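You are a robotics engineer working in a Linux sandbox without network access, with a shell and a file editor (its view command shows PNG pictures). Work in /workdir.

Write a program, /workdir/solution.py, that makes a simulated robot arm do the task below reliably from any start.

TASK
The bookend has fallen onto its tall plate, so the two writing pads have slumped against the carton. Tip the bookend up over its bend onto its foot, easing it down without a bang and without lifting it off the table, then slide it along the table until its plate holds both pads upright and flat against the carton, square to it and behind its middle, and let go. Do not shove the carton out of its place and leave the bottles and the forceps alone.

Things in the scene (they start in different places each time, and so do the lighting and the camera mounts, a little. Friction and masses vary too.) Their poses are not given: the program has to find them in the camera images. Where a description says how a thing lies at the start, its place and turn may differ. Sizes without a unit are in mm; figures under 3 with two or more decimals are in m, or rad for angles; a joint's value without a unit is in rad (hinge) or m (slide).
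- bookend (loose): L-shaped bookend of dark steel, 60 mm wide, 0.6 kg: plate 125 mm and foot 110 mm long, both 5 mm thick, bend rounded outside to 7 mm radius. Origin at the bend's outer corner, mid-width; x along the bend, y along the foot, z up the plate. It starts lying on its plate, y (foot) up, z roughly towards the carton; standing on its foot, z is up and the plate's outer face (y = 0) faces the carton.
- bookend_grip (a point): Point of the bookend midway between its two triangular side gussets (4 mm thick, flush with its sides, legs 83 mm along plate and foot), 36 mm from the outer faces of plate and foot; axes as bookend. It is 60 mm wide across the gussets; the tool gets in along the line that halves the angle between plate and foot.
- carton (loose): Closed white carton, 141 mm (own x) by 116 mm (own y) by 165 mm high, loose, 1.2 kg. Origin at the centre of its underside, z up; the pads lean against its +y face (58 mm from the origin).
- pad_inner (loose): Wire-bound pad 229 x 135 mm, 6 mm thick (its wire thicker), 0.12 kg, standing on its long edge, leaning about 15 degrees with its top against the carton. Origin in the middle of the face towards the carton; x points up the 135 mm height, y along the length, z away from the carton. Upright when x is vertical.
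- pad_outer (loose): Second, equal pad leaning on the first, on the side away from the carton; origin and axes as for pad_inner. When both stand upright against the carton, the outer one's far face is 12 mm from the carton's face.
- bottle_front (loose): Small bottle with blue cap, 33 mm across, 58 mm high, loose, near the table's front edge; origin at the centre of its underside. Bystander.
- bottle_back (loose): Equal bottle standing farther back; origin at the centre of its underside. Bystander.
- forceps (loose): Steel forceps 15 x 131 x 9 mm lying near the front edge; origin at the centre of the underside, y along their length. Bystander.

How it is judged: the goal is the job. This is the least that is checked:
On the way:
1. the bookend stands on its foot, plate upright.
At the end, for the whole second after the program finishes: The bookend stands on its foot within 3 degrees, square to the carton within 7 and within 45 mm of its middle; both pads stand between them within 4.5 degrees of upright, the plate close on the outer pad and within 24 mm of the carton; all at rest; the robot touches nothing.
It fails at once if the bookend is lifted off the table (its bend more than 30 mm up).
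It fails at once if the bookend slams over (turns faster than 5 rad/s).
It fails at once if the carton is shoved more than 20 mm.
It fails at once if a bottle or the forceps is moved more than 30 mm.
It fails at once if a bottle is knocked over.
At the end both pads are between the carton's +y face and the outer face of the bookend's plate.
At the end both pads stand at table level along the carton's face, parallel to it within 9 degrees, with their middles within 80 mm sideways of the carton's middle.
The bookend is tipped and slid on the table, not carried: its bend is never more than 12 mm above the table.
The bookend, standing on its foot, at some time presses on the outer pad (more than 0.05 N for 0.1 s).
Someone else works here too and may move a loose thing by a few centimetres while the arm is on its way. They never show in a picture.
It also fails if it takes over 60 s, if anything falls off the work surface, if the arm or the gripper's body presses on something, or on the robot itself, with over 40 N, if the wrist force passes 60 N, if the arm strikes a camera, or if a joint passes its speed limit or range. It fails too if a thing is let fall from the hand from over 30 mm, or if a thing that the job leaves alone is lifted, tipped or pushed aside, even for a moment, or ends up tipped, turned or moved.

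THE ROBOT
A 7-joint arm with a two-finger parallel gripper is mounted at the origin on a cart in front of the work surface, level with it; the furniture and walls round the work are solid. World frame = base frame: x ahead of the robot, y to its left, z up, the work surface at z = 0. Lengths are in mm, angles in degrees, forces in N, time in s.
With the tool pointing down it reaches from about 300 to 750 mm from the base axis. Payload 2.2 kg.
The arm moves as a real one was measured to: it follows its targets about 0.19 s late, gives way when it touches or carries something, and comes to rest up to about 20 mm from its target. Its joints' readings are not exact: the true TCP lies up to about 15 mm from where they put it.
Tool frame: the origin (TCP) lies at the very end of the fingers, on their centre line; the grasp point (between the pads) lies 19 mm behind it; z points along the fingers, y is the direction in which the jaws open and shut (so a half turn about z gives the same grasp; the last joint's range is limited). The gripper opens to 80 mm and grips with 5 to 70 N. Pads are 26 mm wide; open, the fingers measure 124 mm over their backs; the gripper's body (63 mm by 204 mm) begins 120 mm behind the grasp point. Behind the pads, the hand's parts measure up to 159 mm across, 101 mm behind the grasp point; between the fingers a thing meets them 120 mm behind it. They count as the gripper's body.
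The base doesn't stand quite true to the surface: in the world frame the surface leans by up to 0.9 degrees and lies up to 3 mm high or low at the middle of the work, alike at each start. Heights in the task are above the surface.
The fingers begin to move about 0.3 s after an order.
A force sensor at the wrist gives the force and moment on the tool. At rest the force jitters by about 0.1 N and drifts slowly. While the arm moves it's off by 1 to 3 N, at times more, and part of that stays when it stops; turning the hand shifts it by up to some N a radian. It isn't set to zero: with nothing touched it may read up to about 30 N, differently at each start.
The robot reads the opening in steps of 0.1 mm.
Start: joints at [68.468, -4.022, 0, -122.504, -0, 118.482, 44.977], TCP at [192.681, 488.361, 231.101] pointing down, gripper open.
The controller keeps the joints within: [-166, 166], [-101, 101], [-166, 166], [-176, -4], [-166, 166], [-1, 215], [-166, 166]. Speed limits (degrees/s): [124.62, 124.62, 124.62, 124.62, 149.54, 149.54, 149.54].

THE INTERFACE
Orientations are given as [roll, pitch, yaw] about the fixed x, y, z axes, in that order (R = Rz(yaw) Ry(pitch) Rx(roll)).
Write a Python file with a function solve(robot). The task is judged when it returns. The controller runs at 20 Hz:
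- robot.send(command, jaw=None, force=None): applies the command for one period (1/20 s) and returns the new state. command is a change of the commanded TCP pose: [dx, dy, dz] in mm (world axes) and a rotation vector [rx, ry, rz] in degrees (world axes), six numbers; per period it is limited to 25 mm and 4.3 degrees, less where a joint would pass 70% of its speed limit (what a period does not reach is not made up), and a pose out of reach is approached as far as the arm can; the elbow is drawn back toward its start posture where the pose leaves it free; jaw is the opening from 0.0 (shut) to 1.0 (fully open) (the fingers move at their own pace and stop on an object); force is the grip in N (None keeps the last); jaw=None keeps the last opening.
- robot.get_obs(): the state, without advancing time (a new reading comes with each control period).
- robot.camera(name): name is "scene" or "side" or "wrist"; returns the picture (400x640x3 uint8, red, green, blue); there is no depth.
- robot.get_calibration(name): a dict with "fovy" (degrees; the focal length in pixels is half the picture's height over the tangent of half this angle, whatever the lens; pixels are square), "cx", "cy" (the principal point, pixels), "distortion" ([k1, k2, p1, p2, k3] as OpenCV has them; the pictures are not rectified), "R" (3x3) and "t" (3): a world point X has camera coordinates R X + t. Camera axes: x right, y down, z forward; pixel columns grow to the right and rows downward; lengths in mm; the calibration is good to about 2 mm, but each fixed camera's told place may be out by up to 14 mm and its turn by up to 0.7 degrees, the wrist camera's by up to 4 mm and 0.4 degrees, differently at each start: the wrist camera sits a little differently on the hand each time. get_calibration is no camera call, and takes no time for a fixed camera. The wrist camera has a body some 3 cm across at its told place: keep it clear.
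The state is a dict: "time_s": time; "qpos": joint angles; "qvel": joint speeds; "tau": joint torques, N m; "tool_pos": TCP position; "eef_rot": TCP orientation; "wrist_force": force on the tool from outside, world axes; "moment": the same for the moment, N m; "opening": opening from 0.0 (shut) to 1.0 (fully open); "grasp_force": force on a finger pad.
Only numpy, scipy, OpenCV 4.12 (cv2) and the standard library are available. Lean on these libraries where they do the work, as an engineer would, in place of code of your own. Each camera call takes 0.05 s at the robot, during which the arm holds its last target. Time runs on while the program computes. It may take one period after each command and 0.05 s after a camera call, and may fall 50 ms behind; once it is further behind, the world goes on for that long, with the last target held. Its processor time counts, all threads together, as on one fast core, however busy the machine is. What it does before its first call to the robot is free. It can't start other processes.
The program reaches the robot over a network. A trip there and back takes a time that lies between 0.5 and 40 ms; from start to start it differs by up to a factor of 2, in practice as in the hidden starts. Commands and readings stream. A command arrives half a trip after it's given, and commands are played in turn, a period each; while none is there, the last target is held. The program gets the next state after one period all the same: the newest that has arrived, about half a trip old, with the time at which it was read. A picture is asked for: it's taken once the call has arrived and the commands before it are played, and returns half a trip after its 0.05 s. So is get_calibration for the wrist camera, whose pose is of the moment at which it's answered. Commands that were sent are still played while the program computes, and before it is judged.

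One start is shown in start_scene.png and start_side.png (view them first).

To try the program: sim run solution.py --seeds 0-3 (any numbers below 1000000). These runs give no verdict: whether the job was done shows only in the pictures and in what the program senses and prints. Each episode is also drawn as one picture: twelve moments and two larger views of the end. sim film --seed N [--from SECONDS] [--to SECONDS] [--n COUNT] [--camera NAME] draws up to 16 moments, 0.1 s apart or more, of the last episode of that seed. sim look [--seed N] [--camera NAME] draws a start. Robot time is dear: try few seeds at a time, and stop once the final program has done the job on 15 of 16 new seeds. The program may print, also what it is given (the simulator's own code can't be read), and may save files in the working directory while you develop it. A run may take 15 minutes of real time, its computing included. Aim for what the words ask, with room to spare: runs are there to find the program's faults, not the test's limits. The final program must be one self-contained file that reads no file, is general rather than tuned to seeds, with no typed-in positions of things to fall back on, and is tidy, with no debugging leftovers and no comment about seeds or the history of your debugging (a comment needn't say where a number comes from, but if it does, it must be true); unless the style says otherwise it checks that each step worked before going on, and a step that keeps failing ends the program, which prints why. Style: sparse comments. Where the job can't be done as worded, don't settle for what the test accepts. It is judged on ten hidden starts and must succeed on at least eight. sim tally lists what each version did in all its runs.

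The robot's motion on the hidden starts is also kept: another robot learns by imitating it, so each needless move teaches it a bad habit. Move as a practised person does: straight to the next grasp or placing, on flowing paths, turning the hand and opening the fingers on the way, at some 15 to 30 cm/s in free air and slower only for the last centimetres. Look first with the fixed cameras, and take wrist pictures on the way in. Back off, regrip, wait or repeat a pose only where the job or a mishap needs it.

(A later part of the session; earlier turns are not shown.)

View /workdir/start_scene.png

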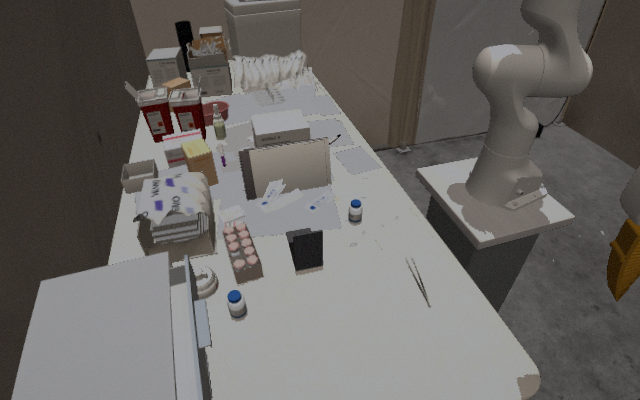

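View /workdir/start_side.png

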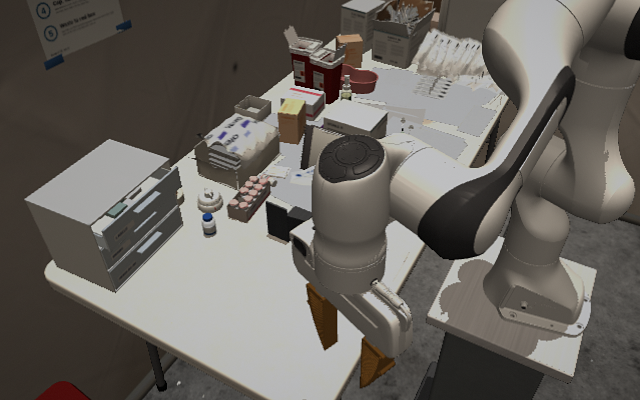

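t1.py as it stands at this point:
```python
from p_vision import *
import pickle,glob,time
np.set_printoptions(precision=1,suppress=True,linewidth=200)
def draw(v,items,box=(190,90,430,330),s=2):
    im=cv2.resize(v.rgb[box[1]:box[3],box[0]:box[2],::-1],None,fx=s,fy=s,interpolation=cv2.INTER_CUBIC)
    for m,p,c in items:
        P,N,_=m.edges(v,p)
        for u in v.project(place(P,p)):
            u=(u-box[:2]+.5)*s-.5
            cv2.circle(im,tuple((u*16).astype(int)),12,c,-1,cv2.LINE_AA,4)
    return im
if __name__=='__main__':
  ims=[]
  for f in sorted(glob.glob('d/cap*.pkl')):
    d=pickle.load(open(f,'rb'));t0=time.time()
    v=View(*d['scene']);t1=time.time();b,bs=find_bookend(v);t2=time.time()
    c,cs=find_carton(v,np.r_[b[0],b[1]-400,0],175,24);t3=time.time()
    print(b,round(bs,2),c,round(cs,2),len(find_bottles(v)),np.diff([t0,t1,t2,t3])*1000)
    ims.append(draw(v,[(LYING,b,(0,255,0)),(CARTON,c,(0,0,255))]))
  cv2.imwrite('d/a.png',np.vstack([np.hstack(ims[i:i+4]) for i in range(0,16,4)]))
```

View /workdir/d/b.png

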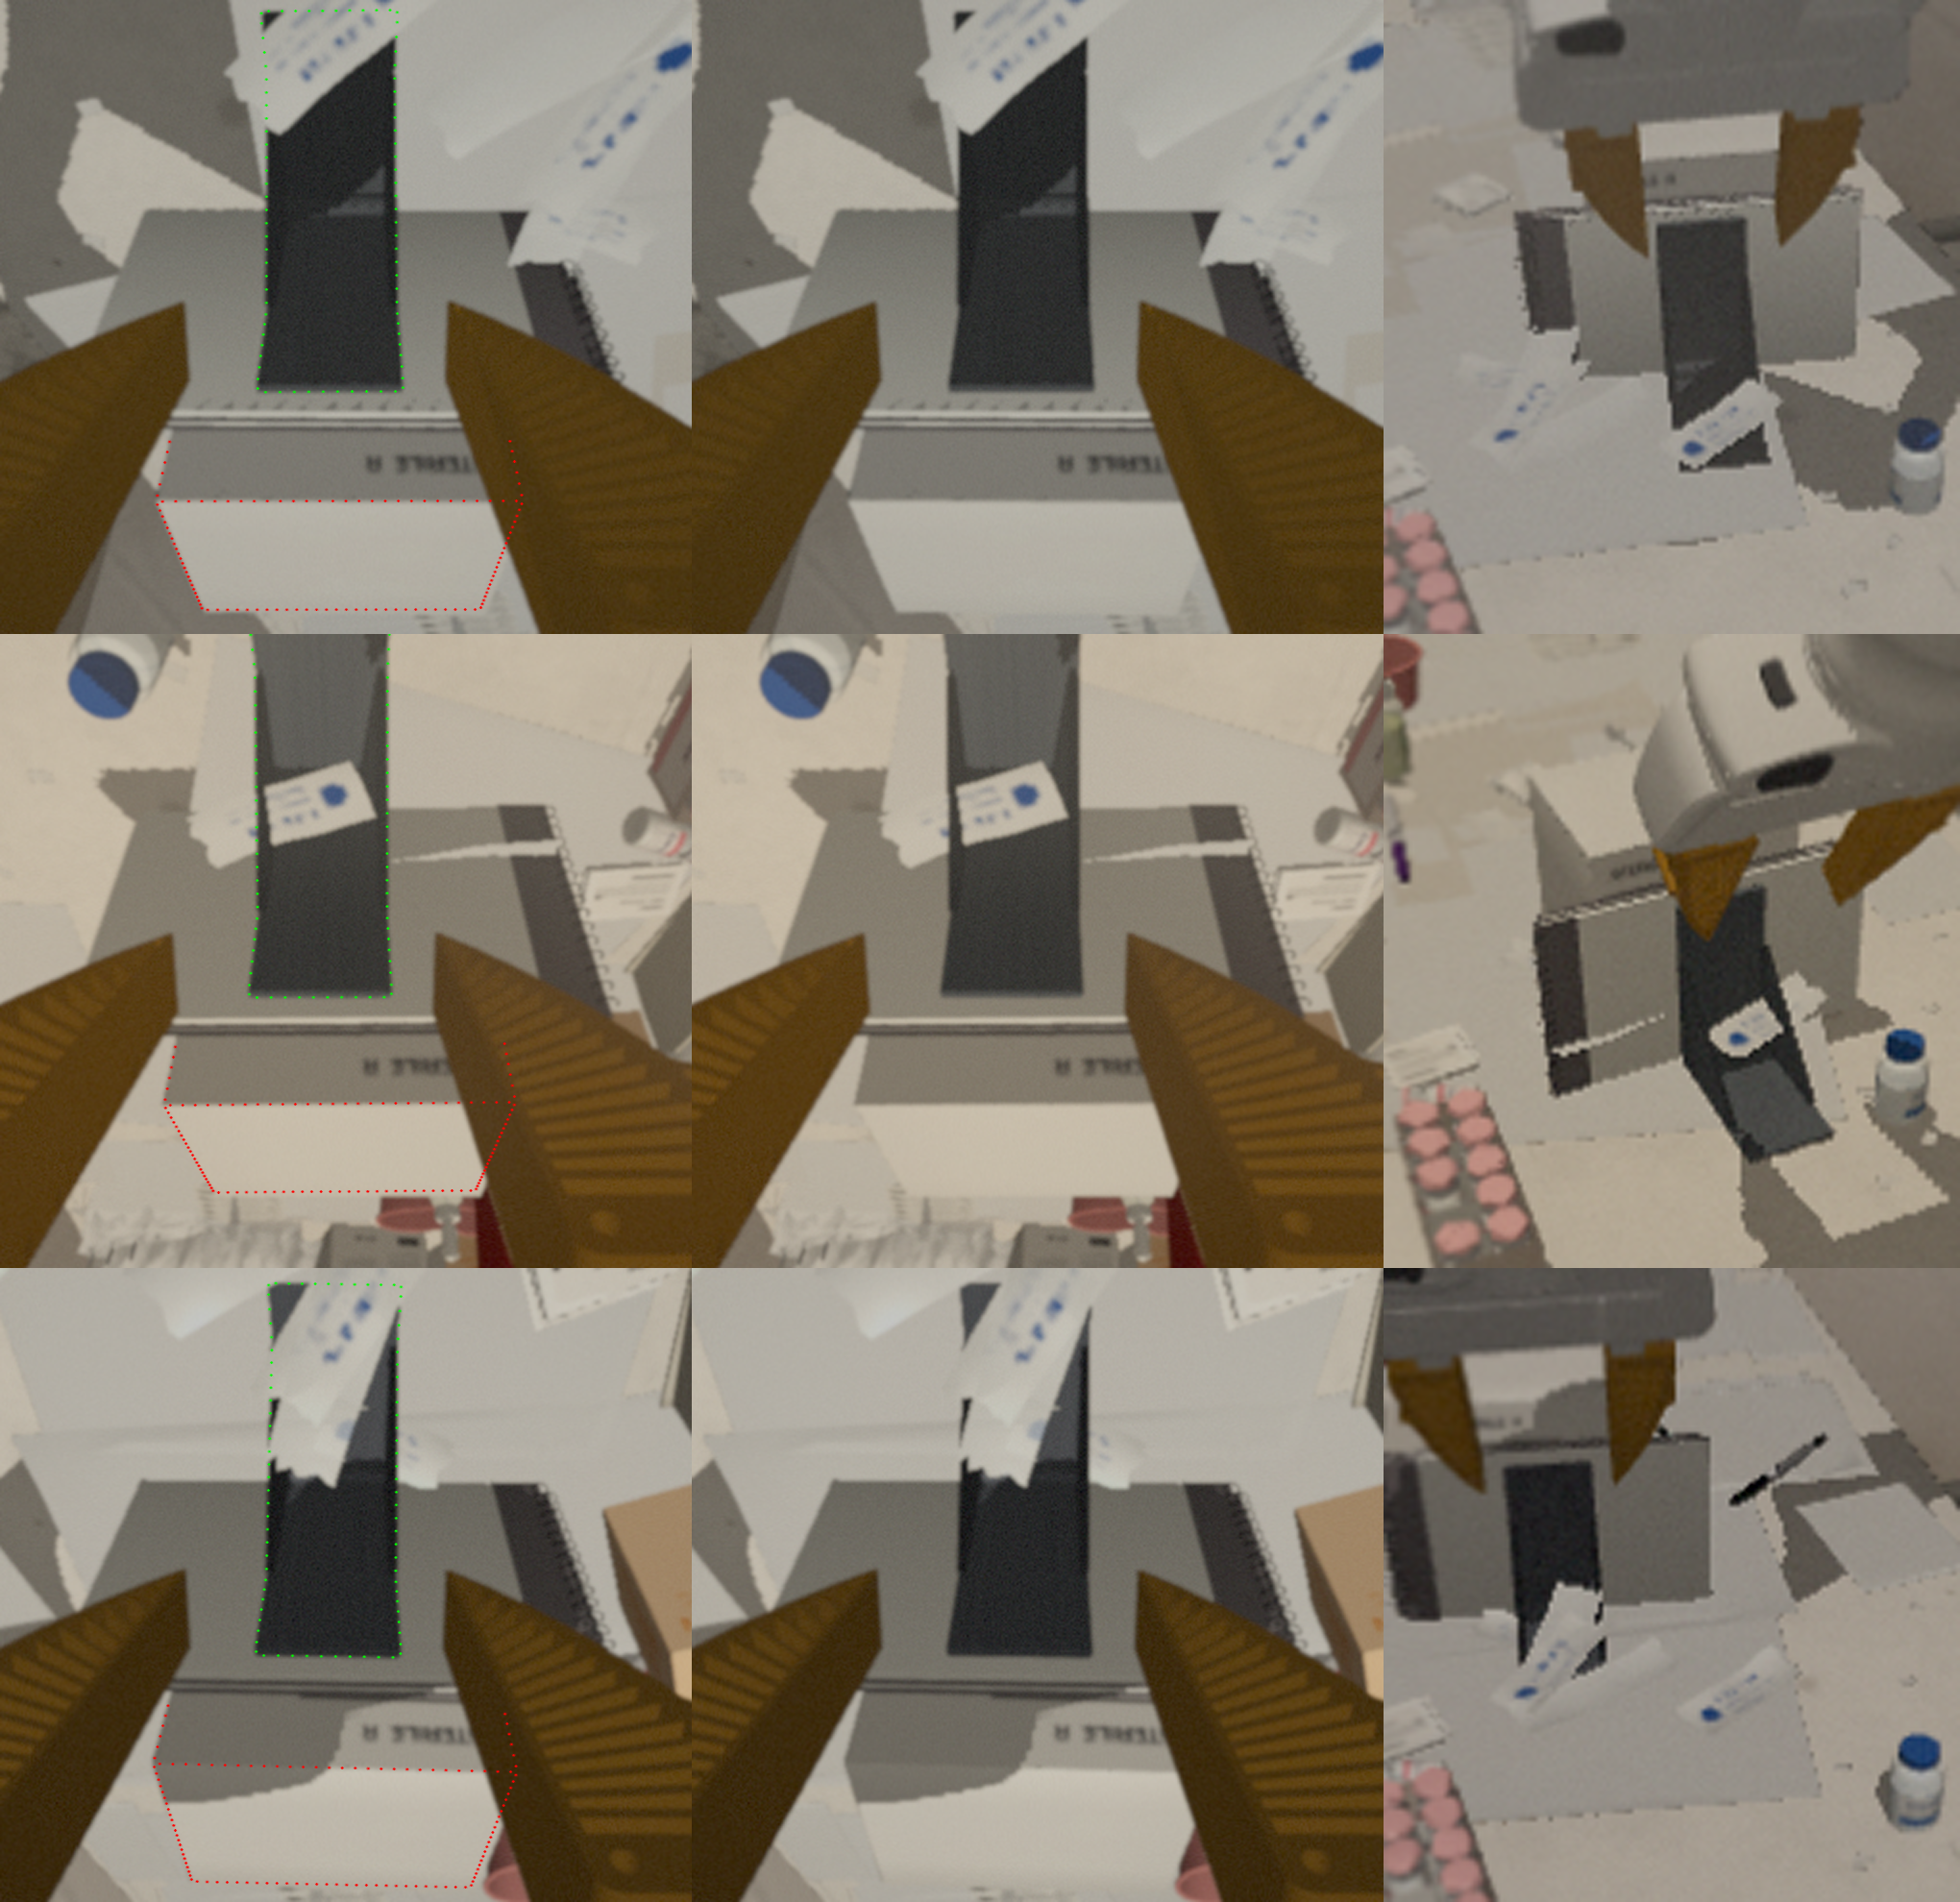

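```bash
cd /workdir; cat > t6.py <<'E'
from t1 import *
import sys
rows=[]
for k in sys.argv[1:]:
    L,P,FIN=pickle.load(open(f'd/run{k}.pkl','rb'))
    w=[p for p in P if p['n']=='wrist'];s=[p for p in P if p['n']=='scene' and p['ph']=='goal'];sd=[p for p in P if p['n']=='side']
    rows.append(np.hstack([w[0]['rgb'],w[1]['rgb'],s[0]['rgb']])[...,::-1])
    qv=np.array([l['qv'] for l in L])/[124.6,124.6,124.6,124.6,149.5,149.5,149.5]
    for ph in ['in','tip','slide','out']:
        m=np.array([l['ph']==ph for l in L]);print(ph,(abs(qv[m]).max(0)*100).round(),np.array([l['t'] for l in L])[m][abs(qv[m]).max(1).argmax()])
    q=np.array([l['q'] for l in L]);print(q.min(0),q.max(0))
    fr=np.mean([l['w'] for l in L if l['ph'] in('open','out') and l['o']>70][:6],0)
    print([round(float(((l['w']-fr)[3:]+np.cross(-.186*l['mR'][:,2],(l['w']-fr)[:3]))@l['mR'][:,1]),2) for l in L if l['ph'] in('goal','slide','push')][::4])
cv2.imwrite('d/a.png',np.vstack(rows))
E
python3 t6.py 45383 50476 47139
```

View /workdir/d/a.png

```text
in [57. 28. 61. 30. 33. 15. 51.] 2.9
tip [39. 64. 58. 33. 63. 52. 47.] 7.9167
slide [35. 21. 11. 37. 13. 16.  5.] 9.1
out [36. 14. 32.  7. 16. 11. 15.] 13.55
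[  47.   -95.  -135.9 -155.6 -108.3   43.2  -62.6] [165.6  -4.    0.  -77.5  24.7 156.5  45. ]
[-0.65, -0.5, -0.37, -0.27, -0.04, -0.4, -0.25, -0.18, -0.36, -0.44, -0.29, -0.11, 0.0, 0.09, -0.04, -0.09, -0.01, -0.06, -0.06]
in [27. 34. 36. 25. 45. 21. 59.] 2.3083
tip [26. 26. 12. 32. 52. 31. 57.] 6.1833
slide [ 6. 23.  8. 45. 16. 25.  6.] 8.7583
out [ 8. 28.  5.  5. 14.  5. 22.] 13.7083
[  15.7  -23.4  -53.1 -148.5  -56.5   95.1  -91.3] [ 68.5  50.8   0.  -85.7  61.8 147.6  45. ]
[-0.21, 0.08, 0.18, 0.15, 0.47, 0.42, 0.21, 0.1, 0.0, 0.01, -0.12, -0.02, 0.0, -0.06, -0.12, 0.02, -0.11, -0.05, -0.05, -0.06, -0.07]
in [39. 45. 45. 27. 53. 29. 68.] 2.2667
tip [29. 19. 14. 22. 48. 24. 52.] 6.3583
slide [13.  2.  6.  4.  4.  6.  5.] 9.425
out [ 8. 21.  6.  3. 15.  7. 18.] 14.475
[   4.7  -23.6  -59.  -149.2  -43.3  110.2  -99. ] [  68.5   40.1    0.  -101.2   61.7  144.3   45. ]
[-0.26, 0.1, 0.41, 0.56, 0.23, 0.15, 0.06, -0.16, -0.17, -0.13, -0.28, -0.06, -0.14, -0.19, -0.28, -0.09, -0.07, -0.04, 0.01, -0.06, -0.03, -0.12, -0.02, -0.04, -0.05, -0.12]
```

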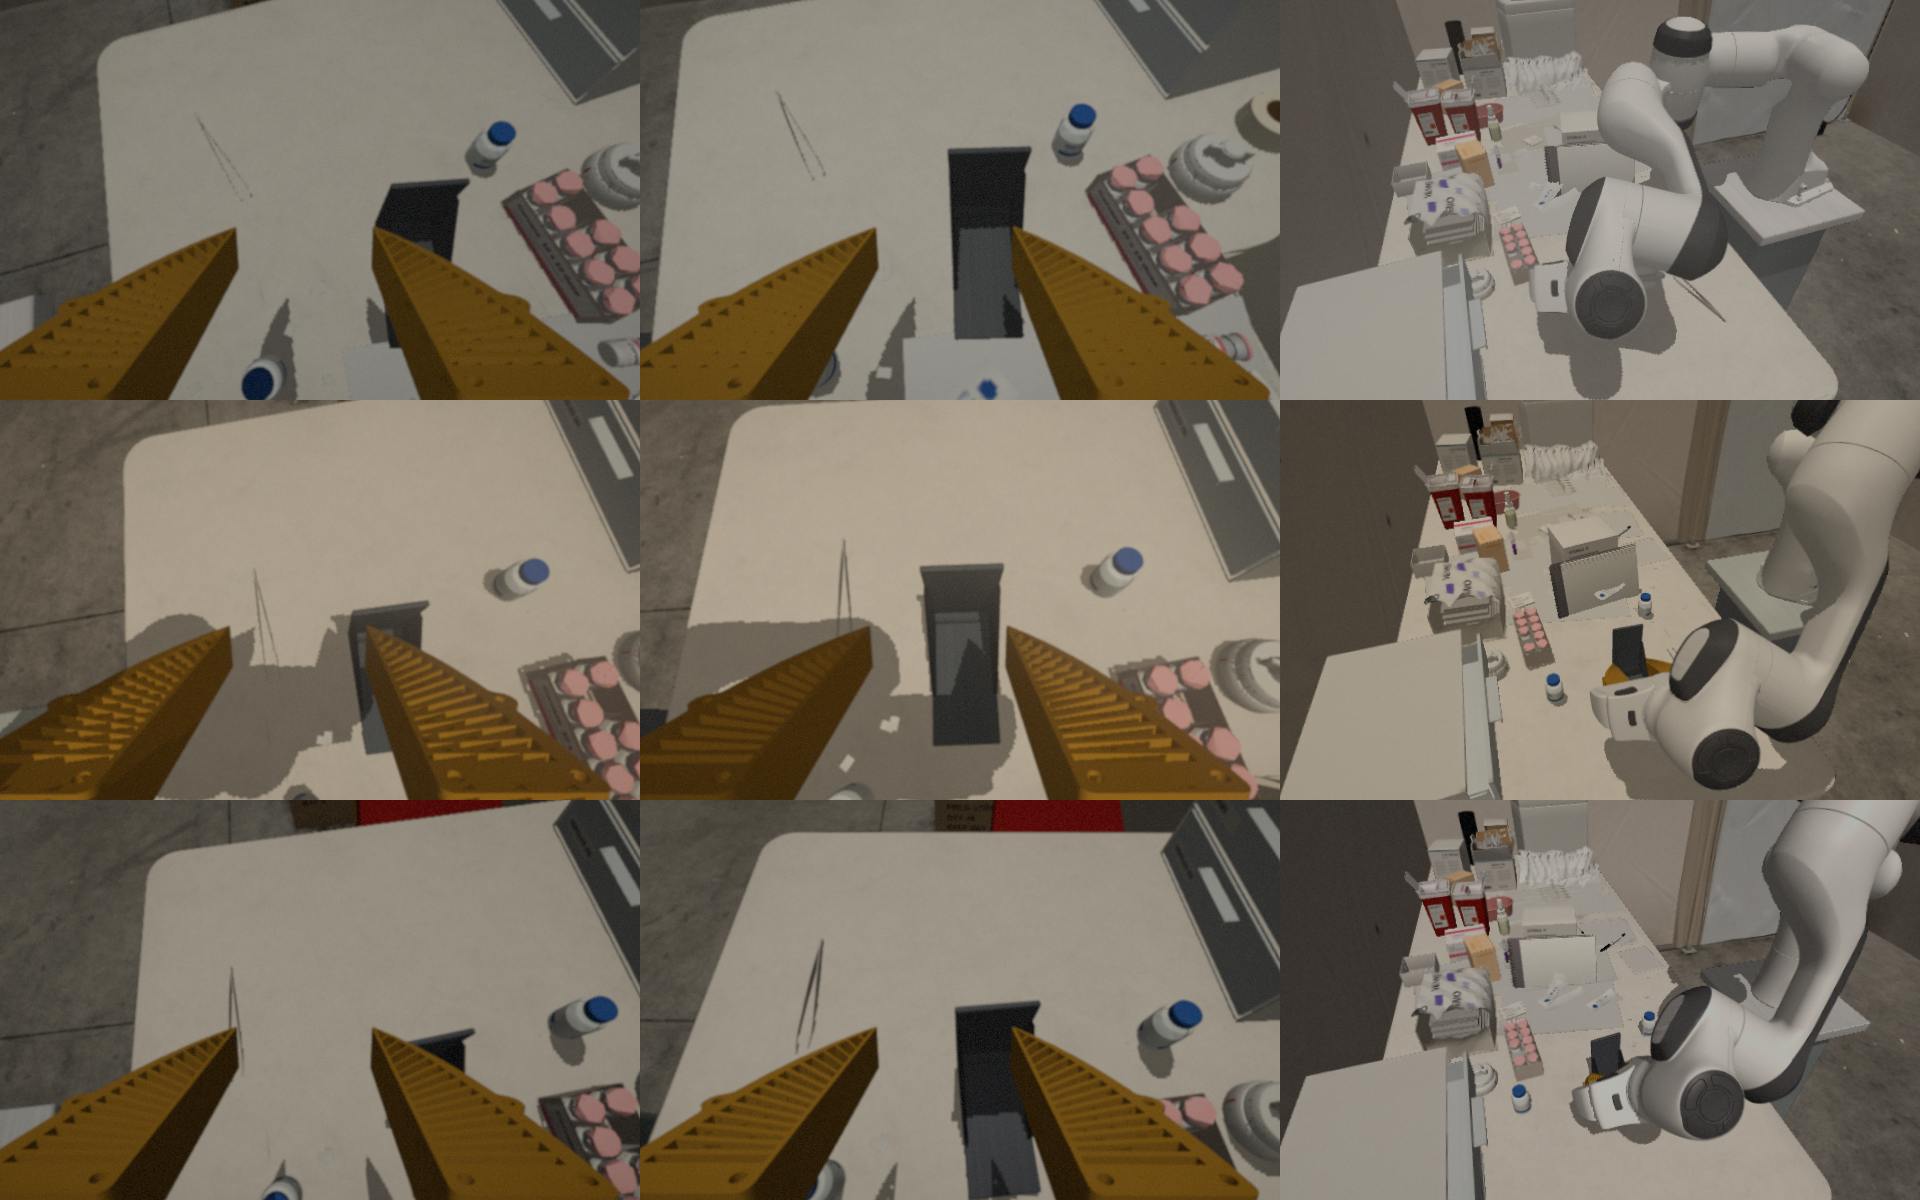

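```bash
cd /workdir; cat > t7.py <<'E'
from t1 import *
import sys
for k in sys.argv[1:]:
    L,P,FIN=pickle.load(open(f'd/run{k}.pkl','rb'))
    for l in L[:190:6]: print(round(l['t'],1),l['ph'],l['mp'],l['q'])
E
python3 t7.py 45383 47139
```

```text
0.4 in [191.5 485.4 227.3] [  68.5   -4.    -0.  -122.9    0.   118.5   45. ]
0.7 in [194.9 481.2 224.9] [  68.3   -4.    -0.4 -123.3    0.   118.5   44.8]
1.0 in [230.3 434.  223. ] [  65.6   -8.2   -3.5 -128.2   -0.3  118.7   39.4]
1.3 in [279.8 352.4 225. ] [  60.5  -18.    -9.1 -138.3   -2.   121.9   29.6]
1.6 in [318.1 275.7 213.1] [  54.8  -26.8  -15.8 -148.4   -3.7  127.8   17.9]
1.9 in [364.  202.5 198.6] [  48.9  -31.   -25.8 -154.2   -4.   134.4    1.9]
2.2 in [406.  137.2 182. ] [  47.1  -31.1  -39.9 -155.6    0.1  140.3  -18.2]
2.5 in [438.2  95.8 157.9] [  53.8  -27.7  -57.8 -153.2   12.3  143.7  -40.7]
2.9 in [481.4  64.8 128.7] [  73.6  -21.9  -82.2 -145.6   24.3  143.8  -58.9]
3.3 in [521.8  51.2 105.9] [  95.2  -25.8 -105.  -137.5   22.7  143.8  -62.6]
3.6 in [527.6  52.7  79.3] [ 101.   -32.2 -111.8 -135.6   18.1  145.8  -62.6]
3.9 in [538.7  70.5  53.6] [ 105.9  -39.4 -116.  -133.8   14.5  149.5  -62.3]
4.2 in [542.6  77.3  40.6] [ 107.8  -42.  -117.5 -133.4   12.2  151.8  -60.5]
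4.5 in [544.5  86.7  29. ] [ 110.   -43.6 -118.8 -133.3   10.3  154.1  -58.6]
4.8 close [546.   92.3  21.5] [ 111.3  -44.8 -119.6 -133.1    8.7  155.4  -57.1]
5.3 tip [546.7  93.3  19.5] [ 111.5  -45.4 -119.7 -133.     7.5  155.8  -56.3]
5.6 tip [547.   93.5  19.6] [ 111.5  -45.4 -119.6 -133.     6.3  155.8  -55.1]
5.9 tip [550.8  99.2  20.9] [ 114.1  -43.3 -120.1 -132.8    3.6  156.5  -49.9]
6.2 tip [554.1 106.3  24. ] [ 123.1  -35.  -123.9 -132.3   -1.6  156.4  -38.2]
6.5 tip [552.5 112.8  28. ] [ 137.   -27.2 -131.5 -129.6  -14.4  151.3  -19.2]
6.8 tip [541.2 110.2  30.6] [ 147.7  -26.2 -135.2 -124.   -30.9  137.6    0.1]
7.1 tip [541.7 109.4  31.3] [ 157.   -32.2 -135.9 -114.3  -43.4  119.9   13.3]
7.4 tip [550.5 117.3  30.3] [ 163.7  -43.9 -132.2 -102.   -55.4  100.    21.7]
7.7 tip [560.9 128.9  28.8] [ 164.9  -61.5 -119.7  -90.1  -72.6   77.9   26.9]
8.0 tip [569.2 137.1  27.1] [ 165.1  -83.9 -100.3  -81.5  -97.7   55.    27.7]
8.4 slide [558.6 128.6  24.9] [ 165.6  -94.5  -90.   -77.5 -108.3   44.6   27. ]
8.7 slide [555.4 123.9  25. ] [ 164.7  -94.7  -89.9  -78.8 -108.3   44.1   26.9]
9.0 slide [540.4  79.4  25.6] [ 155.7  -94.9  -90.4  -89.2 -107.4   43.2   27.4]
9.3 slide [513.1  17.6  26.4] [ 143.2  -90.9  -93.5 -102.4 -102.    46.2   29. ]
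9.6 slide [496.2 -27.2  26.7] [ 134.9  -83.4  -97.7 -112.   -97.9   53.    29.2]
9.9 slide [484.5 -66.1  26.9] [ 129.3  -75.7 -101.2 -117.8  -94.9   59.8   29.2]
10.2 push [478.3 -91.8  27.4] [ 126.7  -69.1 -104.2 -120.4  -92.1   65.7   28.3]
0.3 in [191.5 485.4 227.3] [  68.5   -4.    -0.  -122.9    0.   118.5   45. ]
0.6 in [196.  480.9 224.9] [  68.2   -4.    -0.4 -123.3   -0.   118.5   44.7]
0.9 in [236.8 436.  222. ] [  65.3   -7.6   -3.9 -127.7   -0.1  119.1   38.3]
1.2 in [292.6 361.2 220.9] [  60.2  -15.6   -9.9 -136.8   -0.7  123.3   26.4]
1.5 in [339.5 288.9 207.6] [  55.5  -22.   -17.9 -145.4   -0.8  130.    10.9]
1.8 in [388.6 222.7 191.1] [  52.8  -23.6  -30.1 -149.1    3.6  135.9  -11.1]
2.1 in [425.7 172.8 172.7] [  54.8  -20.6  -45.4 -148.1   17.5  137.8  -39.1]
2.5 in [470.5 138.5 146.8] [  58.8   -4.7  -59.  -139.8   42.8  129.5  -71.8]
2.8 in [502.1 126.3 126. ] [  47.9   11.1  -53.  -131.2   56.4  117.7  -88.1]
3.1 in [518.6 116.6  78.3] [  34.7   23.   -42.5 -124.    61.6  111.8  -95.9]
3.5 in [542.1 108.7  54.3] [  24.    28.8  -33.3 -117.3   61.7  110.3  -97.9]
3.8 in [544.9 115.2  42.7] [  19.1   30.5  -28.  -115.5   61.7  110.2  -98.9]
4.1 in [545.5 125.9  34.7] [  15.1   30.7  -22.6 -115.4   61.3  112.4  -99. ]
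4.4 in [546.1 130.6  24.2] [  11.7   30.9  -17.8 -115.6   60.2  115.4  -99. ]
4.8 close [542.7 134.8  15.2] [   8.2   30.8  -13.1 -116.2   58.7  118.   -99. ]
5.1 tip [543.  134.7  15.2] [   5.9   30.7  -10.7 -116.2   57.6  118.8  -98.6]
5.4 tip [544.4 135.2  15.9] [   4.7   29.3   -8.  -116.9   54.9  121.9  -96.2]
5.7 tip [545.4 137.5  19.1] [   6.5   25.7   -5.8 -119.7   48.7  129.4  -89. ]
6.0 tip [545.8 142.9  23.9] [  12.6   21.6   -5.7 -123.2   36.6  138.8  -74.8]
6.3 tip [541.5 151.3  28.3] [  21.9   19.4   -8.6 -125.4   17.5  144.2  -53.6]
6.6 tip [534.4 157.9  31.3] [  32.6   19.3  -13.8 -125.4   -2.9  143.5  -31.2]
6.9 tip [527.3 162.4  32.7] [  41.1   22.3  -17.  -121.2  -16.8  135.7  -15.1]
7.2 tip [531.3 166.3  33.4] [  47.2   28.8  -18.2 -113.1  -24.4  125.    -5.7]
7.5 tip [536.4 168.8  33.1] [  51.2   35.6  -18.9 -105.8  -28.6  116.3   -0.6]
7.9 goal [539.9 170.7  33. ] [  53.2   39.8  -19.3 -101.4  -30.5  111.6    1.5]
8.2 slide [541.4 170.2  33.2] [  53.2   40.   -19.4 -101.2  -30.6  111.5    1.5]
8.5 slide [549.5 141.9  33.4] [  51.6   40.1  -20.6 -101.8  -30.7  112.1    1.5]
8.8 slide [565.1  78.5  33.7] [  47.    39.8  -22.5 -103.2  -31.2  114.2    0.7]
9.1 slide [573.1  25.1  33.8] [  42.6   39.2  -23.7 -104.5  -31.4  116.2   -0.6]
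9.4 slide [583.2 -29.2  34.1] [  38.    39.2  -24.8 -105.1  -32.2  118.6   -2.5]
9.7 slide [590.4 -81.1  34.5] [  33.5   39.2  -25.7 -105.5  -33.5  121.1   -4.5]
10.0 slide [ 593.2 -112.7   34.8] [  30.8   39.1  -26.1 -106.   -35.   122.9   -5.6]
```

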